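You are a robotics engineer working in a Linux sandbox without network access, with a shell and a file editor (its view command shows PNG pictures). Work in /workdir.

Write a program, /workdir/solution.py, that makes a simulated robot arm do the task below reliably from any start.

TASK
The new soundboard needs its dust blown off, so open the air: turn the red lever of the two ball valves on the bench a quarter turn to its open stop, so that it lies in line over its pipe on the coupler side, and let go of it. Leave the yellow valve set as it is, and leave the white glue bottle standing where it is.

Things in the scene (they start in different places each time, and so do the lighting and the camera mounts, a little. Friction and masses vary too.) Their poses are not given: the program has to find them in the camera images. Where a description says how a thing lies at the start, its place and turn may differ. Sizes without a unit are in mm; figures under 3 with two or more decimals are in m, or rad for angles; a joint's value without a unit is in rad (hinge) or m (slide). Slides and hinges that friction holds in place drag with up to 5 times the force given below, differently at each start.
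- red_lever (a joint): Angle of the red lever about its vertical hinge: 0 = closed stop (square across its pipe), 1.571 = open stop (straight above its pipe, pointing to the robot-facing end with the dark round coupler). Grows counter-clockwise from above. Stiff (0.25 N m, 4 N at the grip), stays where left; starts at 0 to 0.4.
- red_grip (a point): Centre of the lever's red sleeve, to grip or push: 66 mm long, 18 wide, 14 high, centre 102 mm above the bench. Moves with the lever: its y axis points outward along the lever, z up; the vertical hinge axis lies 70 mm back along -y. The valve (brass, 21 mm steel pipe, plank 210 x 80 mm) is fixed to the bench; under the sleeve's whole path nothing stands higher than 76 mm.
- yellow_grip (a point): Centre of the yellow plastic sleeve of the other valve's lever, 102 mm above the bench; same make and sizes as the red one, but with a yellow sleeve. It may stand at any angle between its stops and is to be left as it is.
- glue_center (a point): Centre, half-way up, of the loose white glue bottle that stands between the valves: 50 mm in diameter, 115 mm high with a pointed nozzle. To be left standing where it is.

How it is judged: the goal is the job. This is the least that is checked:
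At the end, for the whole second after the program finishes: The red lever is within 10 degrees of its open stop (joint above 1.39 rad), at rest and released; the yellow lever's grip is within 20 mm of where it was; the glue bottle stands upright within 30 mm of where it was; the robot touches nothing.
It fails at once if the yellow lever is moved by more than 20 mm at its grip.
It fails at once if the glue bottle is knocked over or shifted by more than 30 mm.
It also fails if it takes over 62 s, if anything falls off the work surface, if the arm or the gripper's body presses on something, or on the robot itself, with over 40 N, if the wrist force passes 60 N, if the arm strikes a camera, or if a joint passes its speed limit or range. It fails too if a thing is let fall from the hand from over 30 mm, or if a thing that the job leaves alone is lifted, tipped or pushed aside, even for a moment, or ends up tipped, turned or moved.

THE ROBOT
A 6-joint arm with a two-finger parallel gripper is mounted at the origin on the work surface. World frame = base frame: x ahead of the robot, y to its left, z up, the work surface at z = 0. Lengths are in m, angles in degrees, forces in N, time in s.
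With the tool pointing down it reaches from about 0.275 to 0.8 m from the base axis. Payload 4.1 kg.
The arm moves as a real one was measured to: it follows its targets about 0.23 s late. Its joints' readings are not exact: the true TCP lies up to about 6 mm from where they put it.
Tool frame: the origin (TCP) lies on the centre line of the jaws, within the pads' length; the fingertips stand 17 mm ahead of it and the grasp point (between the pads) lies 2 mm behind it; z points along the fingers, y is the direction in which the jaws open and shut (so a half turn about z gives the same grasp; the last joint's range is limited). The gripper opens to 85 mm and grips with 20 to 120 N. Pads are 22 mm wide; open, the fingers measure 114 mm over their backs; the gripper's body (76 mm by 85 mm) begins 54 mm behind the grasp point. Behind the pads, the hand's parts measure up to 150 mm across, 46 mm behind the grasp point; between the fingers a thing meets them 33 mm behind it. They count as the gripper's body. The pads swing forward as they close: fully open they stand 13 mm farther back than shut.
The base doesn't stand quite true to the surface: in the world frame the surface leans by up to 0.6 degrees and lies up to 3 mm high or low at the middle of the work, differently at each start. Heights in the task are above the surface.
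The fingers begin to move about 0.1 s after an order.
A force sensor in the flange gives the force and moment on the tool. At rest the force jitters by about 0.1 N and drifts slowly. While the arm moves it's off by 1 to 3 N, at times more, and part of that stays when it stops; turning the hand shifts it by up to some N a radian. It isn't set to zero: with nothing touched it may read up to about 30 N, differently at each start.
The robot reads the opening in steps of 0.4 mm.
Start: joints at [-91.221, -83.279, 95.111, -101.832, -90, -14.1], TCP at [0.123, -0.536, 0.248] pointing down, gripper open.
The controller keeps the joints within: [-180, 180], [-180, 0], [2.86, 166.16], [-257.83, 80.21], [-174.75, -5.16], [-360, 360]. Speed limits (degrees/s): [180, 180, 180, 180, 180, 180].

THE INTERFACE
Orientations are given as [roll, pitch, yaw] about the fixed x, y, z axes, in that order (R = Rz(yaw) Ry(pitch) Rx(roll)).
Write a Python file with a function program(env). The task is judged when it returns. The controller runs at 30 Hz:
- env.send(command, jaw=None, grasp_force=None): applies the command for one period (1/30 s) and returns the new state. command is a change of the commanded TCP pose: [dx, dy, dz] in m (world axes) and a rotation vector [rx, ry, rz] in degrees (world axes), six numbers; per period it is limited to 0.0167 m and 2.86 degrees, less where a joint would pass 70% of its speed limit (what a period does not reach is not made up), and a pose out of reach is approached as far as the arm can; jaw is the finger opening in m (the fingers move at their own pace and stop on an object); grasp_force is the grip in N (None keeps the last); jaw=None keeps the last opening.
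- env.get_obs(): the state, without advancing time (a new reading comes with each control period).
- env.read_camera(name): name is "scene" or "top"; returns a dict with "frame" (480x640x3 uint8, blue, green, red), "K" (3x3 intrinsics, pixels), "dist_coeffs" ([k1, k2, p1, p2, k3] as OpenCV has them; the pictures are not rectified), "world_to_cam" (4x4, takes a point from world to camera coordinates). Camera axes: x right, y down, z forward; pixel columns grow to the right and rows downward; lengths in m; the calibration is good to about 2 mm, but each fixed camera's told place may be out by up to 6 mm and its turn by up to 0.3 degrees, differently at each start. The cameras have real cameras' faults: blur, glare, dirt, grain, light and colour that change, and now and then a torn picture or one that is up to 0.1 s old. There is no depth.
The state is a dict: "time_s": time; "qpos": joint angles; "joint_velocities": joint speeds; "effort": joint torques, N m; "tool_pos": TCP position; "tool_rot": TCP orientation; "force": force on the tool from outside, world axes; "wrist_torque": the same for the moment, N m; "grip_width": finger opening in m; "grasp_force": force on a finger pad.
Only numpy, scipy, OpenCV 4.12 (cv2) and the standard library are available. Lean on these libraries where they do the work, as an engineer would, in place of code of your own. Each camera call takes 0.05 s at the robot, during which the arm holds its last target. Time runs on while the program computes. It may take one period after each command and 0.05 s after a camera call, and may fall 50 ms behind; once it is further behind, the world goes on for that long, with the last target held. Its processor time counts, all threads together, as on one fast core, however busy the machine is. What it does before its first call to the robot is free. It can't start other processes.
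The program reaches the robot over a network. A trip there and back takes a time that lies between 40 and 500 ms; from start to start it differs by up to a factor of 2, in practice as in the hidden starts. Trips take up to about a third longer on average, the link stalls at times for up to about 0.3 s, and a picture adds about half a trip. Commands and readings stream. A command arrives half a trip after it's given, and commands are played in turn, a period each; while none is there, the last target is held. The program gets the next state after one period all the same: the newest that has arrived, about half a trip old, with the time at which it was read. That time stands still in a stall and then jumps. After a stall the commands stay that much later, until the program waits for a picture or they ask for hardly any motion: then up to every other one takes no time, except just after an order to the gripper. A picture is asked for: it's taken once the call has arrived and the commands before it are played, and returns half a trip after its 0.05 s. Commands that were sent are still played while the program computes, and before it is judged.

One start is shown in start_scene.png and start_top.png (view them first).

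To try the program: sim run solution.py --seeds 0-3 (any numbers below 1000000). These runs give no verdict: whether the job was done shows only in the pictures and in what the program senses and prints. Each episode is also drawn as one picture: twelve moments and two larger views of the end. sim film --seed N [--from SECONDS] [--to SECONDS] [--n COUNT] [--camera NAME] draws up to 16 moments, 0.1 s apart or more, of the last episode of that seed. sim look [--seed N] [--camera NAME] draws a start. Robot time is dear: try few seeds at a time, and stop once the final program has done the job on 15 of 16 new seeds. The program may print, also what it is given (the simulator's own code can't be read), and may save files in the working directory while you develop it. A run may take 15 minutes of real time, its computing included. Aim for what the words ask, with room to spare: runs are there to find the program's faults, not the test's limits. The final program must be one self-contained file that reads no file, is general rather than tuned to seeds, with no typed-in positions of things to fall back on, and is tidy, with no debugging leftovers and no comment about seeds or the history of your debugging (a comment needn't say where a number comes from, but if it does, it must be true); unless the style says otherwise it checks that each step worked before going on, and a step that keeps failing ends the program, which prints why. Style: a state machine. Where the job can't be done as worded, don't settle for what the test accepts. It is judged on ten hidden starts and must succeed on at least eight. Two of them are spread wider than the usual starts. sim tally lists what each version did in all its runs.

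View /workdir/start_scene.png

View /workdir/start_top.png

```bash
cd /workdir; ls -la; sim --help; sim run --help; sim look --help; sim film --help; python3 -c "import cv2,scipy,numpy;print(cv2.__version__,scipy.__version__,numpy.__version__)"; nproc
```

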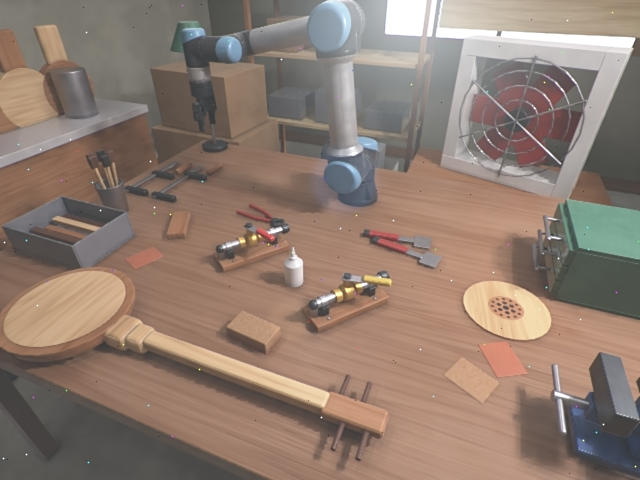

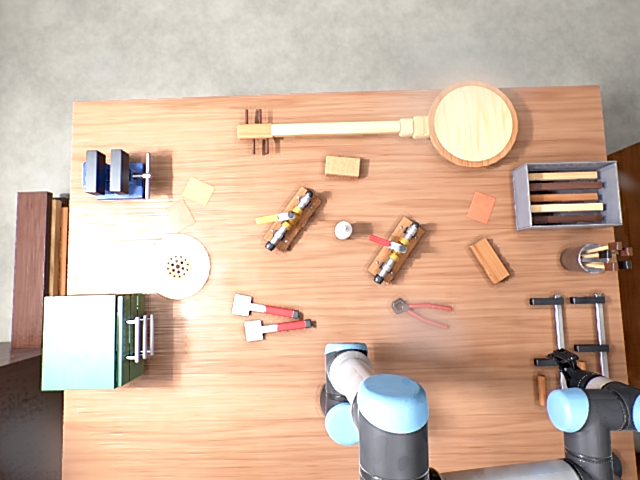

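```text
total 708
drwxr-xr-x  3 agent agent   4096 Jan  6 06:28 .
drwxr-xr-x 23 root  root    4096 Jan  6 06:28 ..
drwxr-xr-x  2 agent agent   4096 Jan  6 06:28 pics
-rw-r--r--  1 agent agent 348307 Jan  1  1970 start_scene.png
-rw-r--r--  1 agent agent 359332 Jan  1  1970 start_top.png
usage: sim [-h] {run,look,film,tally} ...

positional arguments:
  {run,look,film,tally}

options:
  -h, --help            show this help message and exit
usage: sim run [-h] [--seeds SEEDS] [--film] program

positional arguments:
  program

options:
  -h, --help     show this help message and exit
  --seeds SEEDS
  --film
usage: sim look [-h] [--seed SEED] [--camera CAMERA]

options:
  -h, --help       show this help message and exit
  --seed SEED
  --camera CAMERA
usage: sim film [-h] [--seed SEED] [--from START] [--to STOP] [--n N]
                [--camera CAMERA]

options:
  -h, --help       show this help message and exit
  --seed SEED
  --from START
  --to STOP
  --n N
  --camera CAMERA
4.12.0 1.16.1 2.3.5
4
```

```bash
cd /workdir; for s in 1 2; do sim look --seed $s; sim look --seed $s --camera top; done; ls -la . pics; python3 -c "
import cv2
a=cv2.imread('start_top.png')[160:320,230:450];b=cv2.imread('start_scene.png')[190:350,190:410]
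cv2.imwrite('z.png',cv2.resize(cv2.vconcat([a,b]),None,fx=4,fy=4,interpolation=cv2.INTER_CUBIC))"
```

View /workdir/z.png

```text
picture: /workdir/pics/look_1.png
picture: /workdir/pics/look_2.png
picture: /workdir/pics/look_3.png
picture: /workdir/pics/look_4.png
.:
total 708
drwxr-xr-x  3 agent agent   4096 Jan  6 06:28 .
drwxr-xr-x 23 root  root    4096 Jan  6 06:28 ..
drwxr-xr-x  2 agent agent   4096 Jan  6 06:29 pics
-rw-r--r--  1 agent agent 348307 Jan  1  1970 start_scene.png
-rw-r--r--  1 agent agent 359332 Jan  1  1970 start_top.png

pics:
total 1716
drwxr-xr-x 2 agent agent   4096 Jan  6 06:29 .
drwxr-xr-x 3 agent agent   4096 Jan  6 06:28 ..
-rw-r--r-- 1 agent agent 380069 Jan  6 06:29 look_1.png
-rw-r--r-- 1 agent agent 381837 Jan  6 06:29 look_2.png
-rw-r--r-- 1 agent agent 379035 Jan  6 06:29 look_3.png
-rw-r--r-- 1 agent agent 599843 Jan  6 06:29 look_4.png
```

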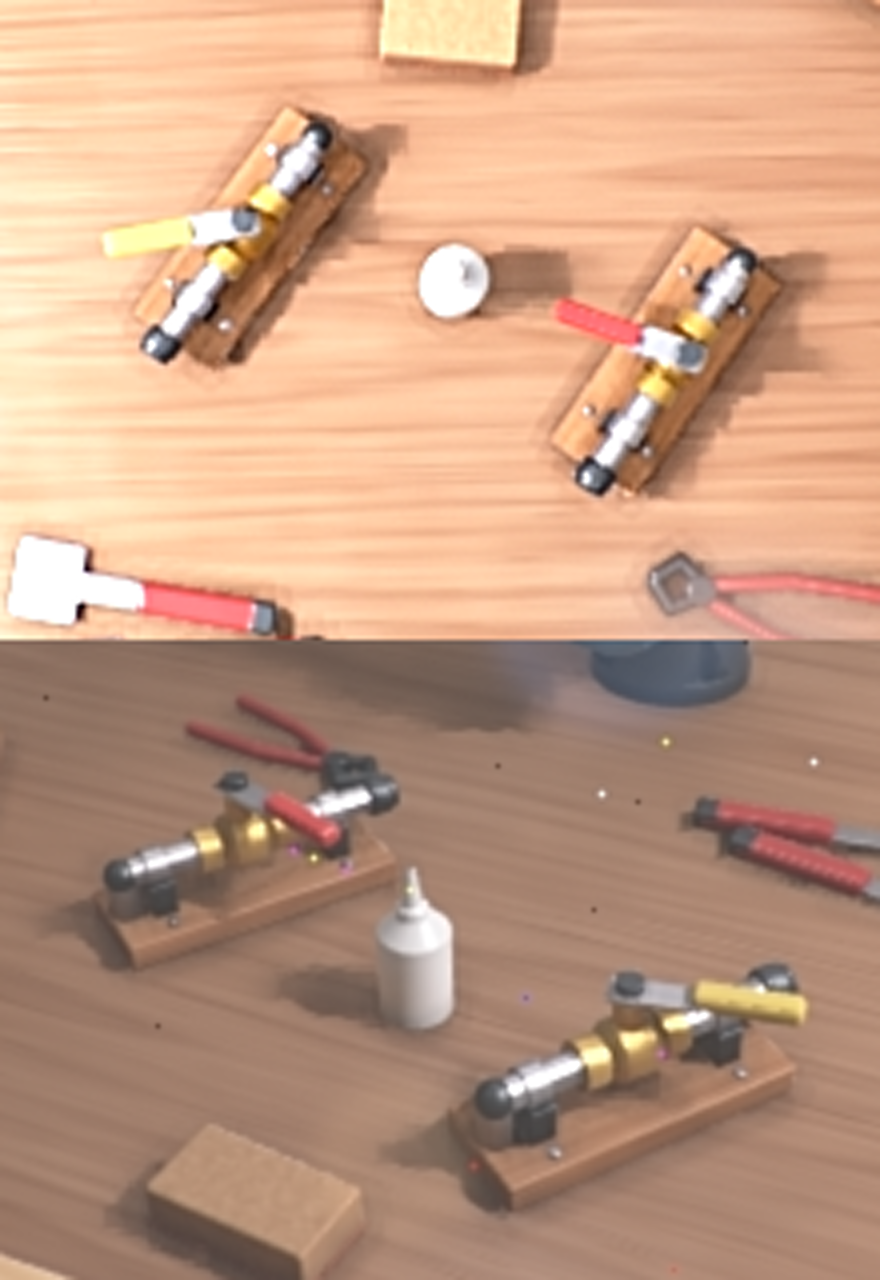

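```bash
cd /workdir; for s in 3 4 5 6 7 8 9 10; do sim look --seed $s; sim look --seed $s --camera top; done; python3 -c "
import cv2
for i in range(1,21): print(cv2.imread(f'pics/look_{i}.png').shape)"
```

View /workdir/pics/look_4.png

```text
picture: /workdir/pics/look_5.png
picture: /workdir/pics/look_6.png
picture: /workdir/pics/look_7.png
picture: /workdir/pics/look_8.png
picture: /workdir/pics/look_9.png
picture: /workdir/pics/look_10.png
picture: /workdir/pics/look_11.png
picture: /workdir/pics/look_12.png
picture: /workdir/pics/look_13.png
picture: /workdir/pics/look_14.png
picture: /workdir/pics/look_15.png
picture: /workdir/pics/look_16.png
picture: /workdir/pics/look_17.png
picture: /workdir/pics/look_18.png
picture: /workdir/pics/look_19.png
picture: /workdir/pics/look_20.png
(480, 640, 3)
(480, 640, 3)
(480, 640, 3)
(480, 640, 3)
(480, 640, 3)
(480, 640, 3)
(480, 640, 3)
(480, 640, 3)
(480, 640, 3)
(480, 640, 3)
(480, 640, 3)
(480, 640, 3)
(480, 640, 3)
(480, 640, 3)
(480, 640, 3)
(480, 640, 3)
(480, 640, 3)
(480, 640, 3)
(480, 640, 3)
(480, 640, 3)
```

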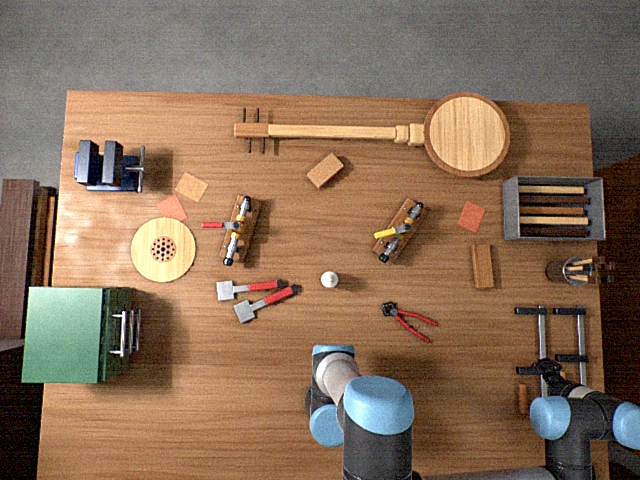

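```bash
cd /workdir; python3 -c "
import cv2
T=[cv2.imread(f'pics/look_{i}.png') for i in range(2,21,2)]
S=[cv2.imread(f'pics/look_{i}.png') for i in range(1,21,2)]
def m(L,n,sl):
    L=[cv2.resize(x[sl],None,fx=2,fy=2,interpolation=cv2.INTER_CUBIC) for x in L]
    cv2.imwrite(n,cv2.vconcat([cv2.hconcat(L[i:i+2]) for i in range(0,10,2)]))
m(T,'t.png',(slice(150,350),slice(140,520)));m(S,'s.png',(slice(170,370),slice(120,500)))"
```

View /workdir/t.png

View /workdir/s.png

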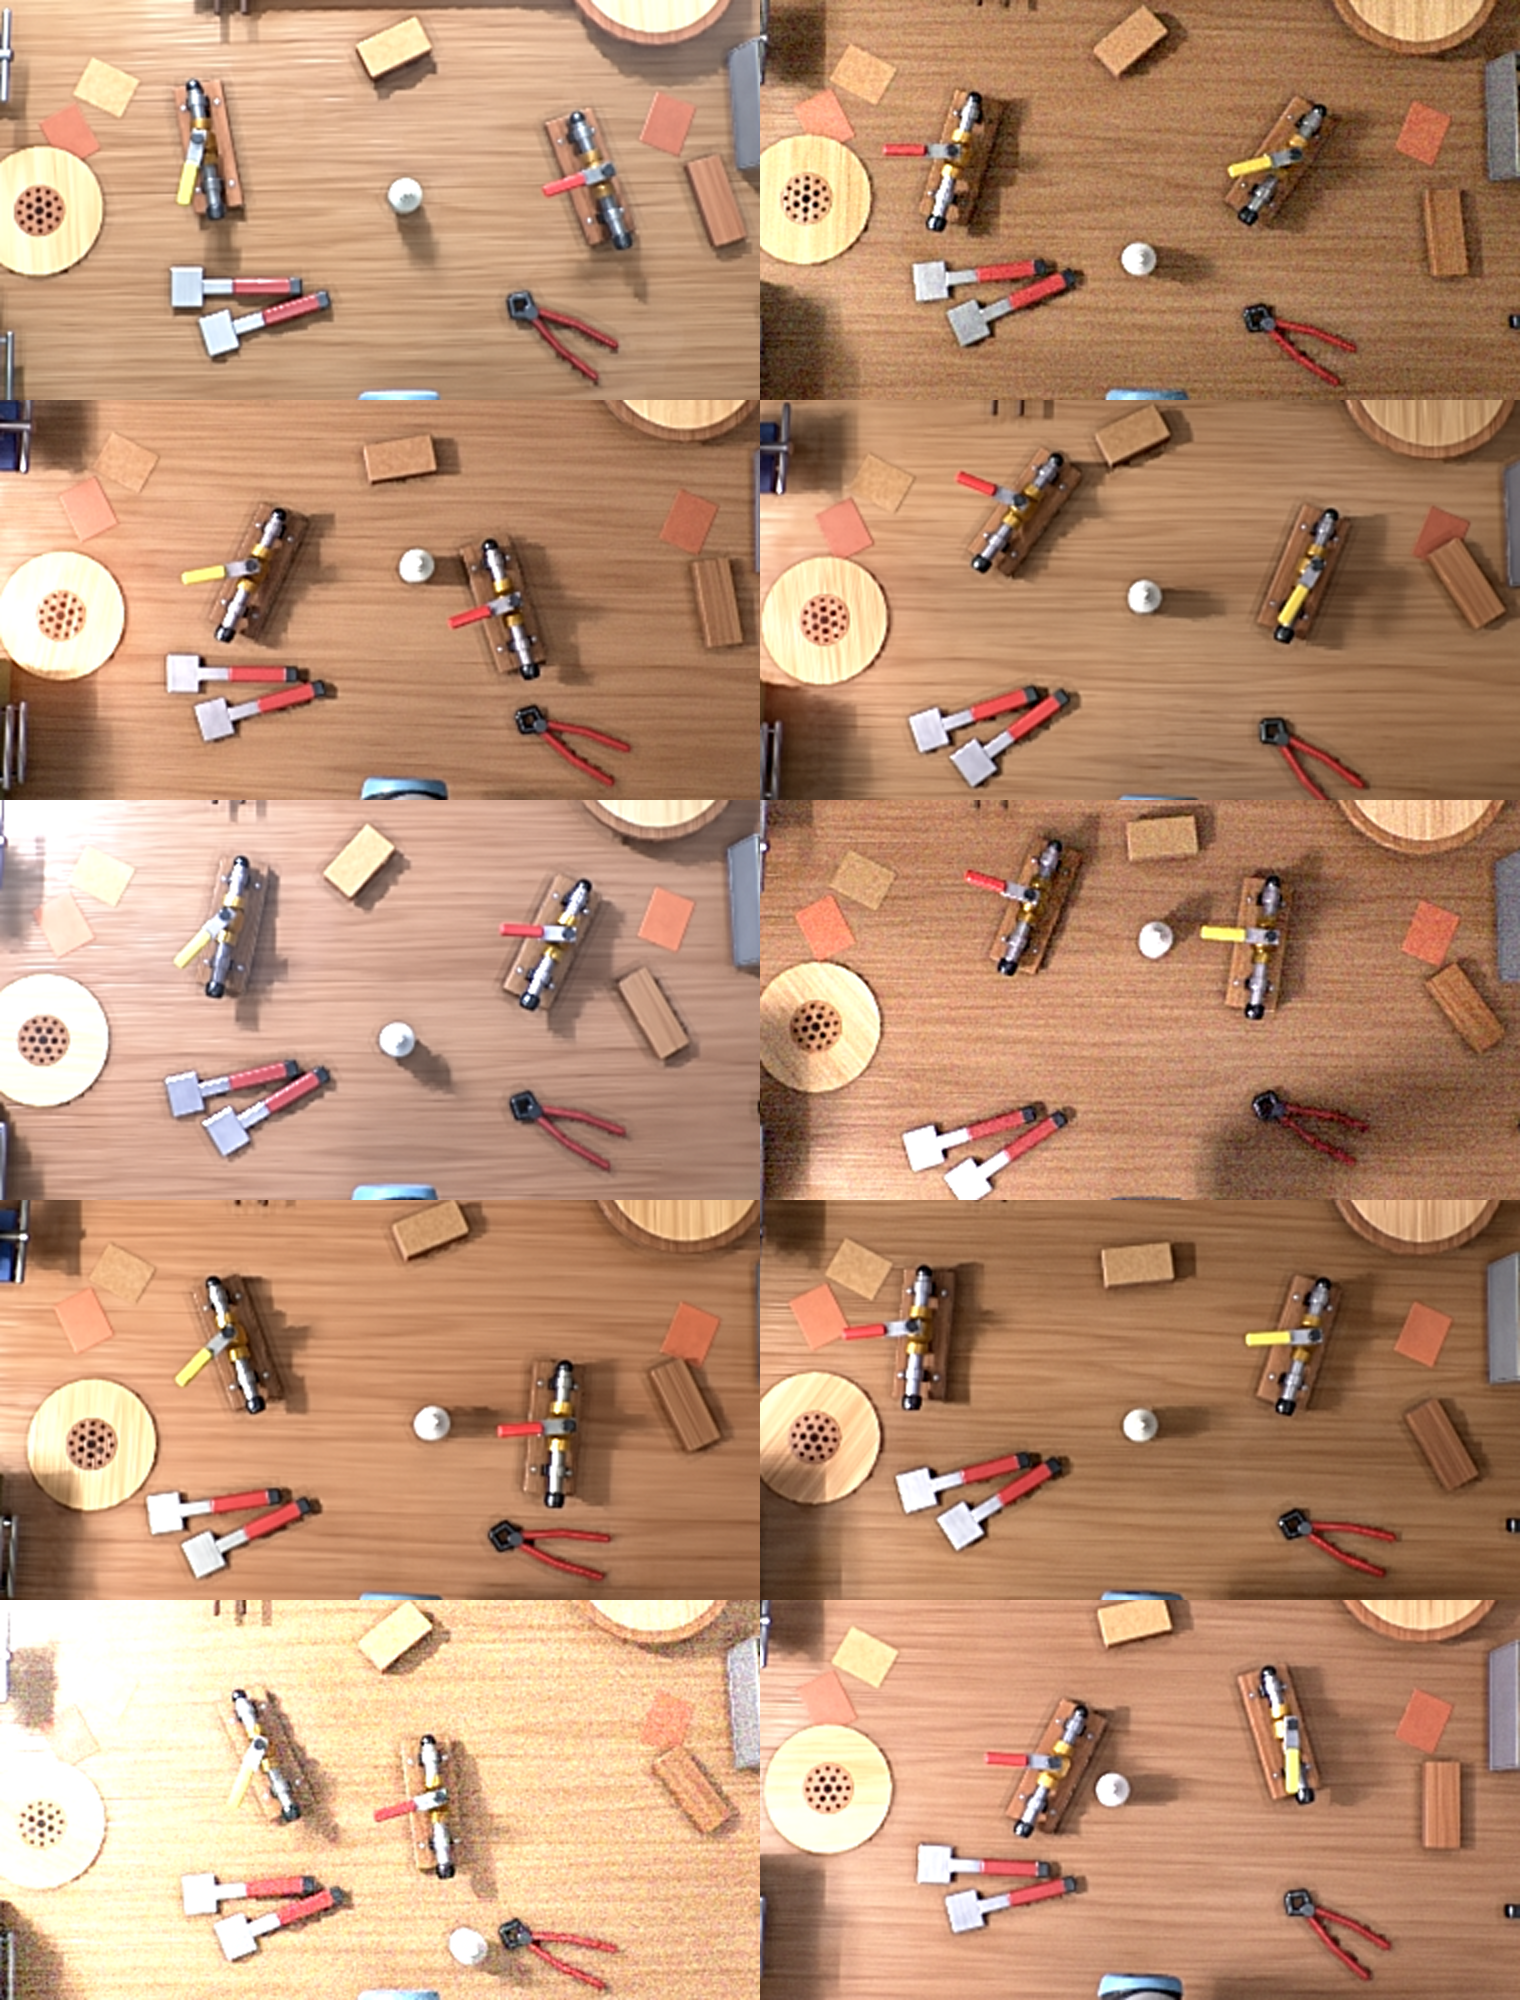

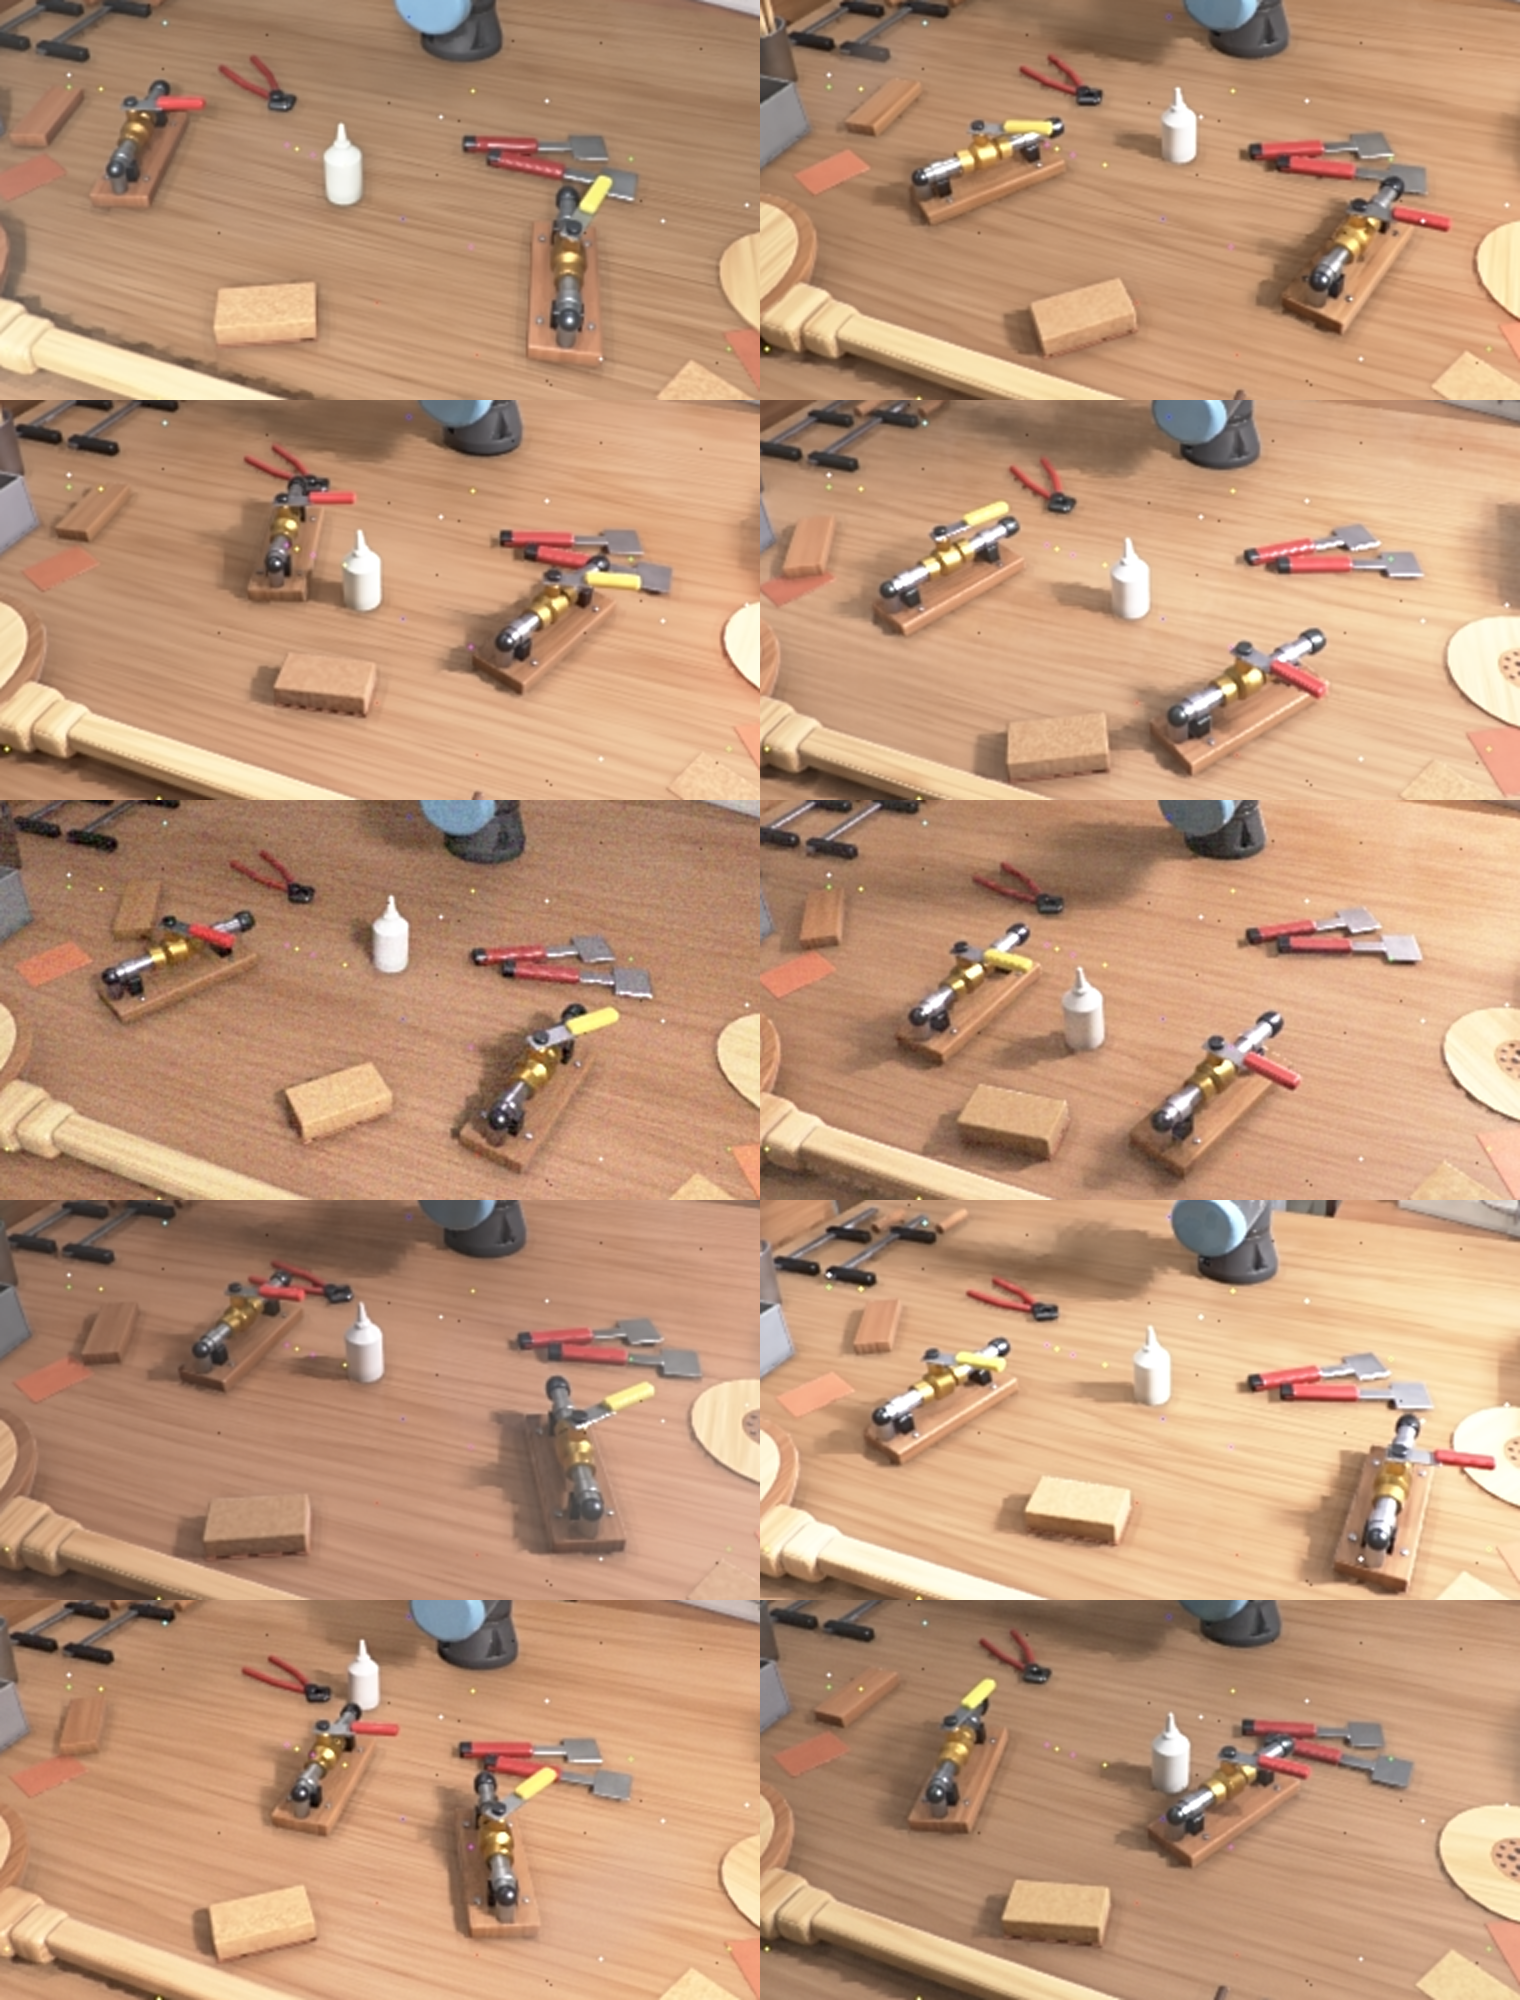

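```bash
cd /workdir; mkdir -p data; cat > cap.py <<'E'
import numpy as np, pickle, time, zlib
def program(env):
    o=env.get_obs(); d={'obs':o,'top':[],'scene':[]}
    ts=[o['time_s']]
    for i in range(3):
        for c in ('top','scene'):
            d[c].append(env.read_camera(c)); ts.append(env.get_obs()['time_s'])
    n='%08x'%zlib.crc32(d['top'][0]['frame'].tobytes())
    pickle.dump(d,open(f'data/{n}.pkl','wb'))
    print(n,np.round(ts,2), np.round(o['force'],1))
E
time sim run cap.py --seeds 0-11; ls data; python3 -c "
import pickle,glob,numpy as np
np.set_printoptions(precision=4,suppress=True)
for f in sorted(glob.glob('data/*'))[:3]:
  d=pickle.load(open(f,'rb'));print(d['obs'])
  for c in ('top','scene'):
    x=d[c][0];print(x.keys(),x['K'],x['dist_coeffs'],np.linalg.inv(x['world_to_cam']),sep='\n')"
```

```text
seed 0: ran (4.8 s)
  peaks (forces smoothed over 0.04 s; joint_speed as a share of its limit): {'wrist_N': 0.03, 'joint_speed': 0.0}
  printed:
    fd02a259 [0.   0.42 0.96 1.52 2.12 2.73 3.32] [ 3.2  5.9 -9.9]
seed 1: ran (5.3 s)
  peaks (forces smoothed over 0.04 s; joint_speed as a share of its limit): {'wrist_N': 0.02, 'joint_speed': 0.0}
  printed:
    941550a8 [0.   0.46 1.12 1.78 2.48 3.17 3.8 ] [ 0.8 -5.9 -2.6]
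seed 2: ran (3.98 s)
  peaks (forces smoothed over 0.04 s; joint_speed as a share of its limit): {'wrist_N': 0.02, 'joint_speed': 0.0}
  printed:
    a3a3f3c8 [0.   0.31 0.76 1.21 1.66 2.07 2.55] [-0.2 -2.1 -8.6]
seed 3: ran (5.33 s)
  peaks (forces smoothed over 0.04 s; joint_speed as a share of its limit): {'wrist_N': 0.04, 'joint_speed': 0.0}
  printed:
    50337dea [0.   0.47 1.15 1.79 2.47 3.14 3.81] [2.9 0.1 0.6]
seed 4: ran (4.29 s)
  peaks (forces smoothed over 0.04 s; joint_speed as a share of its limit): {'wrist_N': 0.02, 'joint_speed': 0.0}
  printed:
    fa06ddf6 [0.   0.32 0.84 1.35 1.84 2.35 2.84] [-7.3 -0.8 -2.1]
seed 5: ran (5.5 s)
  peaks (forces smoothed over 0.04 s; joint_speed as a share of its limit): {'wrist_N': 0.02, 'joint_speed': 0.0}
  printed:
    2d6ca3de [0.   0.48 1.17 1.89 2.6  3.32 3.98] [ 1.2 -6.9 -1.4]
seed 6: ran (5.28 s)
  peaks (forces smoothed over 0.04 s; joint_speed as a share of its limit): {'wrist_N': 0.02, 'joint_speed': 0.0}
  printed:
    1db9e5fe [0.   0.46 0.95 1.78 2.44 3.08 3.78] [-3.   8.   0.9]
seed 7: ran (4.44 s)
  peaks (forces smoothed over 0.04 s; joint_speed as a share of its limit): {'wrist_N': 0.03, 'joint_speed': 0.0}
  printed:
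    84893992 [0.   0.36 0.86 1.4  1.92 2.46 2.98] [ 1.7 -5.6  0.6]
seed 8: ran (4.82 s)
  peaks (forces smoothed over 0.04 s; joint_speed as a share of its limit): {'wrist_N': 0.02, 'joint_speed': 0.0}
  printed:
    1bf9a1e7 [0.   0.42 0.98 1.51 2.06 2.81 3.35] [-0.2  0.1  5.1]
seed 9: ran (4.35 s)
  peaks (forces smoothed over 0.04 s; joint_speed as a share of its limit): {'wrist_N': 0.03, 'joint_speed': 0.0}
  printed:
    fd82be07 [0.   0.38 0.88 1.4  1.9  2.4  2.9 ] [-3.1 -2.  -4.2]
seed 10: ran (3.92 s)
  peaks (forces smoothed over 0.04 s; joint_speed as a share of its limit): {'wrist_N': 0.02, 'joint_speed': 0.0}
  printed:
    c91994d3 [0.   0.31 0.75 1.19 1.62 2.06 2.49] [ 2.1 10.4  6.1]
seed 11: ran (3.87 s)
  peaks (forces smoothed over 0.04 s; joint_speed as a share of its limit): {'wrist_N': 0.02, 'joint_speed': 0.0}
  printed:
    e0565203 [0.   0.29 0.71 1.15 1.55 2.   2.44] [-4.7  3.1 -3.7]
12 run
1bf9a1e7.pkl
1db9e5fe.pkl
2d6ca3de.pkl
50337dea.pkl
84893992.pkl
941550a8.pkl
a3a3f3c8.pkl
c91994d3.pkl
e0565203.pkl
fa06ddf6.pkl
fd02a259.pkl
fd82be07.pkl
{'time_s': 0.0, 'qpos': array([ -91.2206,  -83.2794,   95.1094, -101.8309,  -89.9988,  -14.0989]), 'joint_velocities': array([-0.0463,  0.0137, -0.0071,  0.0266, -0.016 ,  0.0208]), 'effort': array([  0.1263, -28.2286, -22.6471,  -2.4813,  -0.0044,  -0.0048]), 'tool_pos': array([ 0.1226, -0.5361,  0.2483]), 'tool_rot': array([-179.9991,   -0.0012,  -77.1217]), 'force': array([-0.1966,  0.092 ,  5.1344]), 'wrist_torque': array([ 0.0752, -0.0323,  0.0054]), 'grasp_force': 0.0, 'grip_width': 0.08532000000000001}
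dict_keys(['frame', 'K', 'dist_coeffs', 'world_to_cam'])
[[392.58   0.   317.79]
 [  0.   392.03 239.69]
 [  0.     0.     1.  ]]
[-0.0553  0.0612 -0.0003  0.0012 -0.0208]
[[ 0.0231 -0.9972  0.0718  0.4186]
 [-0.9994 -0.025  -0.0256  0.0656]
 [ 0.0273 -0.0711 -0.9971  1.2684]
 [ 0.      0.      0.      1.    ]]
dict_keys(['frame', 'K', 'dist_coeffs', 'world_to_cam'])
[[390.7    0.   324.14]
 [  0.   390.15 242.49]
 [  0.     0.     1.  ]]
[-0.0551  0.0623 -0.0006  0.0009 -0.0206]
[[-0.3448  0.5076 -0.7896  1.2841]
 [ 0.9386  0.1727 -0.2988  0.3441]
 [-0.0153 -0.8441 -0.536   0.6603]
 [ 0.      0.      0.      1.    ]]
{'time_s': 0.0, 'qpos': array([ -91.2213,  -83.2801,   95.1115, -101.8322,  -90.0016,  -14.0996]), 'joint_velocities': array([-0.0505,  0.0651, -0.0274,  0.0009, -0.0503,  0.011 ]), 'effort': array([  0.1866, -28.1222, -22.6383,  -2.4977,   0.0289,   0.0062]), 'tool_pos': array([ 0.1226, -0.5361,  0.2483]), 'tool_rot': array([179.9982,  -0.0005, -77.1217]), 'force': array([-2.9672,  7.9915,  0.8638]), 'wrist_torque': array([ 0.25  ,  0.1084, -0.2053]), 'grasp_force': 0.0, 'grip_width': 0.08532000000000001}
dict_keys(['frame', 'K', 'dist_coeffs', 'world_to_cam'])
[[392.58   0.   317.79]
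 [  0.   392.03 239.69]
 [  0.     0.     1.  ]]
[-0.0553  0.0612 -0.0003  0.0012 -0.0208]
[[ 0.0127 -0.9975  0.069   0.4284]
 [-0.9999 -0.0128  0.      0.0397]
 [ 0.0008 -0.069  -0.9976  1.2689]
 [ 0.      0.      0.      1.    ]]
dict_keys(['frame', 'K', 'dist_coeffs', 'world_to_cam'])
[[390.7    0.   324.14]
 [  0.   390.15 242.49]
 [  0.     0.     1.  ]]
[-0.0551  0.0623 -0.0006  0.0009 -0.0206]
[[-0.3413  0.5476 -0.764   1.2551]
 [ 0.94    0.2038 -0.2738  0.3373]
 [ 0.0058 -0.8115 -0.5843  0.6929]
 [ 0.      0.      0.      1.    ]]
{'time_s': 0.0, 'qpos': array([ -91.2199,  -83.2801,   95.1115, -101.8336,  -89.9995,  -14.1016]), 'joint_velocities': array([ 0.0205,  0.0829, -0.0476, -0.068 ,  0.0168, -0.0045]), 'effort': array([ -0.113 , -27.8741, -22.6962,  -2.516 ,  -0.0115,   0.0064]), 'tool_pos': array([ 0.1226, -0.5361,  0.2483]), 'tool_rot': array([179.9999,  -0.0023, -77.1183]), 'force': array([ 1.2275, -6.9288, -1.4017]), 'wrist_torque': array([-0.4757, -0.0397, -0.2297]), 'grasp_force': 0.0, 'grip_width': 0.08532000000000001}
dict_keys(['frame', 'K', 'dist_coeffs', 'world_to_cam'])
[[392.58   0.   317.79]
 [  0.   392.03 239.69]
 [  0.     0.     1.  ]]
[-0.0553  0.0612 -0.0003  0.0012 -0.0208]
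[[-0.0162 -0.9961  0.0872  0.3924]
 [-0.9998  0.0153 -0.0102  0.057 ]
 [ 0.0088 -0.0874 -0.9961  1.2628]
 [ 0.      0.      0.      1.    ]]
dict_keys(['frame', 'K', 'dist_coeffs', 'world_to_cam'])
[[390.7    0.   324.14]
 [  0.   390.15 242.49]
 [  0.     0.     1.  ]]
[-0.0551  0.0623 -0.0006  0.0009 -0.0206]
[[-0.3695  0.5341 -0.7604  1.255 ]
 [ 0.9288  0.2357 -0.2859  0.3262]
 [ 0.0265 -0.8119 -0.5832  0.6901]
 [ 0.      0.      0.      1.    ]]

real	1m14.909s
user	0m0.092s
sys	0m0.024s
```

```bash
cd /workdir; cat > vis0.py <<'E'
import pickle,numpy as np,cv2
N='fd02a259 941550a8 a3a3f3c8 50337dea fa06ddf6 2d6ca3de 1db9e5fe 84893992 1bf9a1e7 fd82be07 c91994d3 e0565203'.split()
def load(i): return pickle.load(open(f'data/{N[i]}.pkl','rb'))
def proj(c,P):
    T=np.array(c['world_to_cam']);P=np.asarray(P,float)
    return cv2.projectPoints(P.reshape(-1,3),cv2.Rodrigues(T[:3,:3])[0],T[:3,3],np.array(c['K']),np.array(c['dist_coeffs']))[0].reshape(P.shape[:-1]+(2,))
def rect(c,img,z,x0,x1,y0,y1,s):
    X,Y=np.meshgrid(np.arange(x1,x0,-s),np.arange(y1,y0,-s),indexing='ij')
    uv=proj(c,np.stack([X,Y,0*X+z],-1)).astype(np.float32)
    return cv2.remap(img,uv,None,cv2.INTER_CUBIC)
if __name__=='__main__':
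  L=[];R=[]
  for i in range(12):
    d=load(i);im=np.median([c['frame'] for c in d['top']],0).astype(np.uint8)
    r=rect(d['top'][0],im,.105,.25,.8,-.5,.5,.002);L.append(r)
    f=cv2.GaussianBlur(r,(0,0),1).astype(np.float32)+5
    b,g,rr=cv2.split(f)
    R.append(np.clip(((rr-2*g+b)/(rr+g+b))*600+40,0,255).astype(np.uint8))
  cv2.imwrite('t.png',cv2.vconcat([cv2.hconcat(L[i:i+3]) for i in range(0,12,3)]))
  cv2.imwrite('s.png',cv2.vconcat([cv2.hconcat(R[i:i+3]) for i in range(0,12,3)]))
E
python3 vis0.py
```

View /workdir/t.png

View /workdir/s.png

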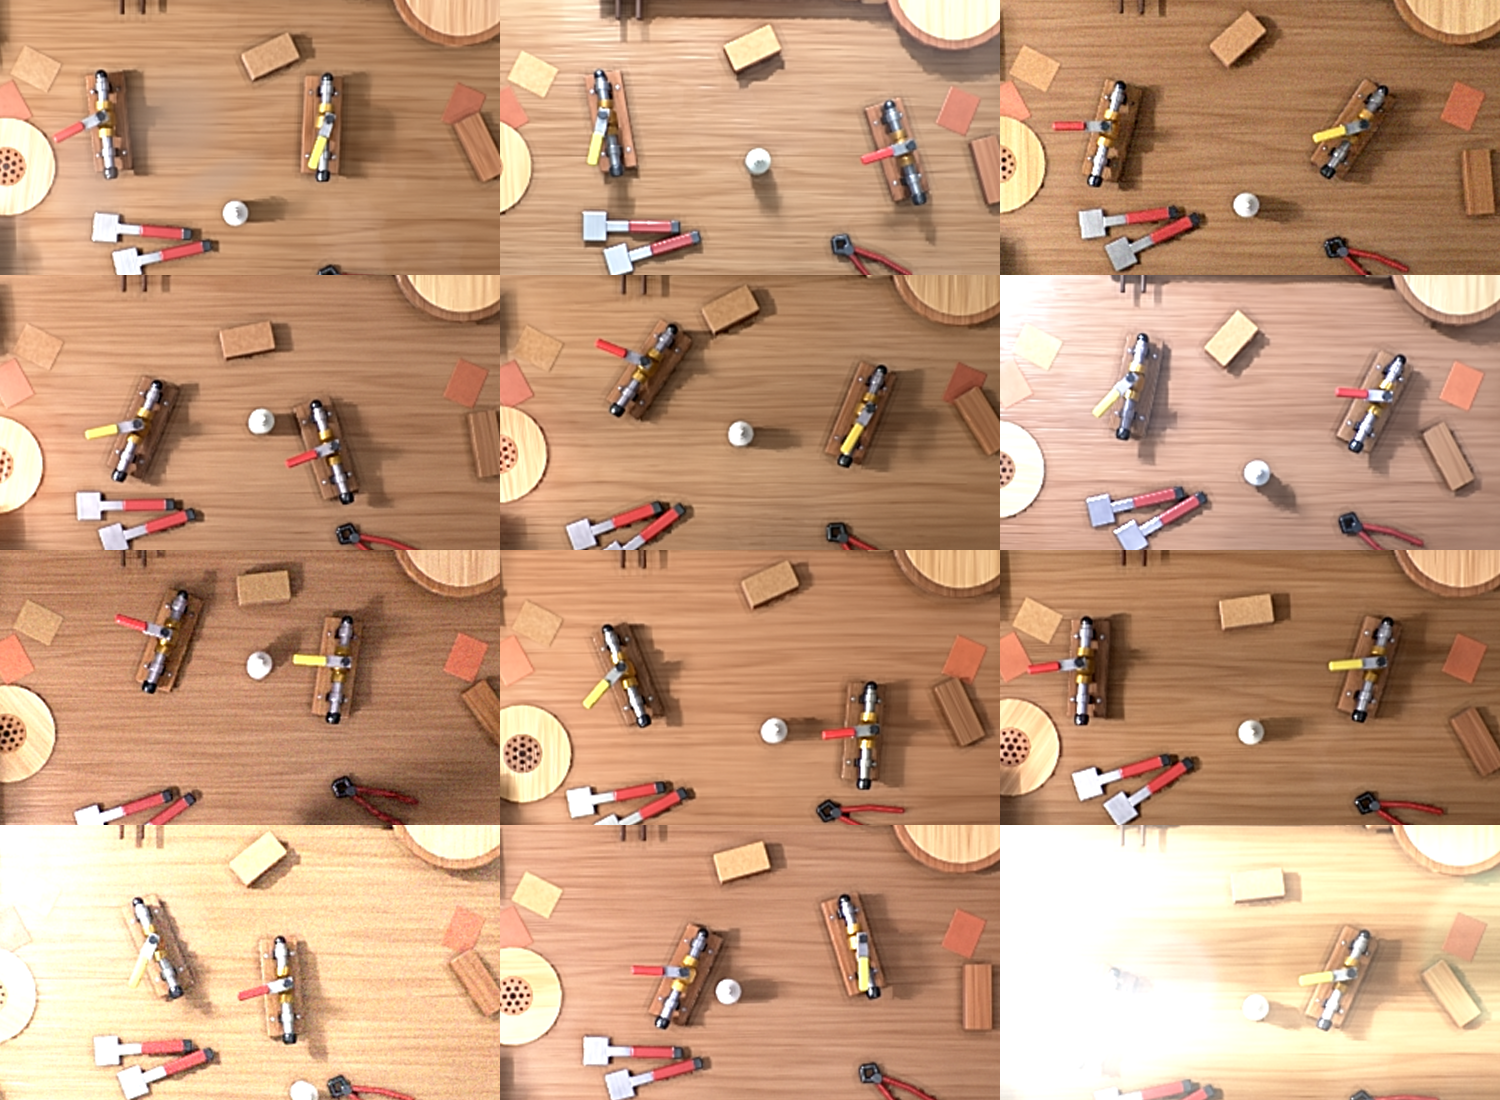

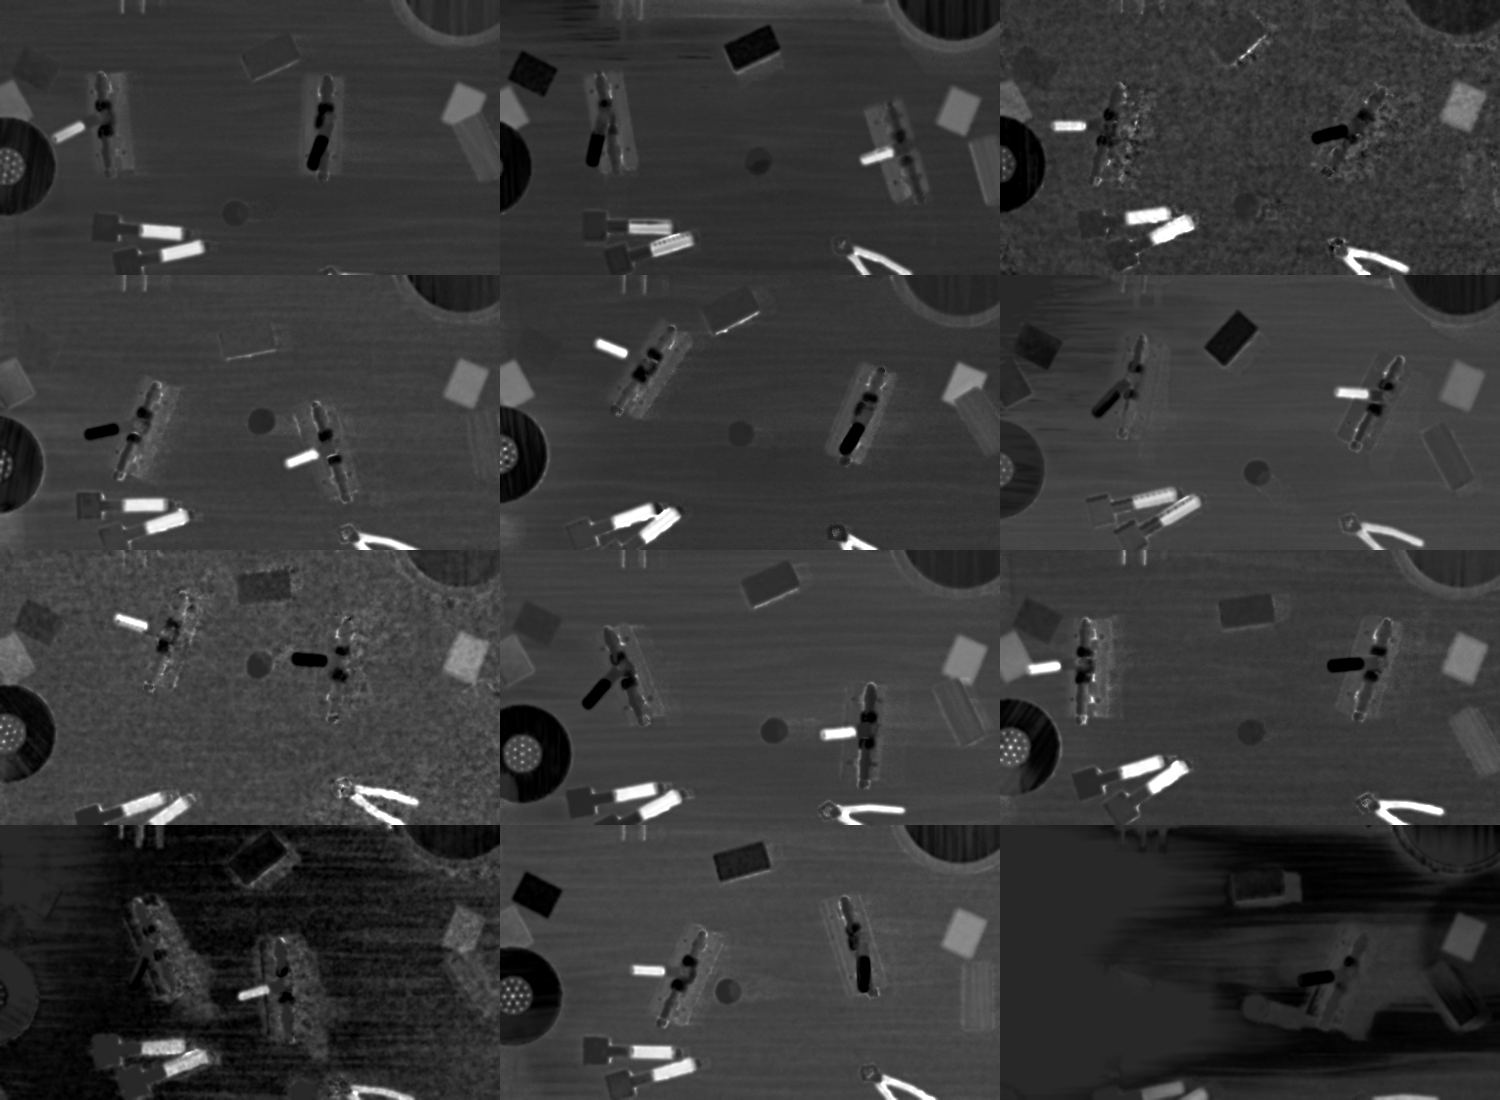

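```bash
cd /workdir; cat > vis1.py <<'E'
from vis0 import *
d=load(11)
cv2.imwrite('z.png',cv2.vconcat([cv2.hconcat([c['frame'] for c in d[k]]) for k in ('top','scene')]))
L=[]
for i in range(12):
    d=load(i);im=np.median([c['frame'] for c in d['scene']],0).astype(np.uint8)
    r=rect(d['scene'][0],im,.105,.25,.8,-.5,.5,.002);L.append(r)
cv2.imwrite('t.png',cv2.vconcat([cv2.hconcat(L[i:i+3]) for i in range(0,12,3)]))
E
python3 vis1.py
```

View /workdir/z.png

View /workdir/t.png

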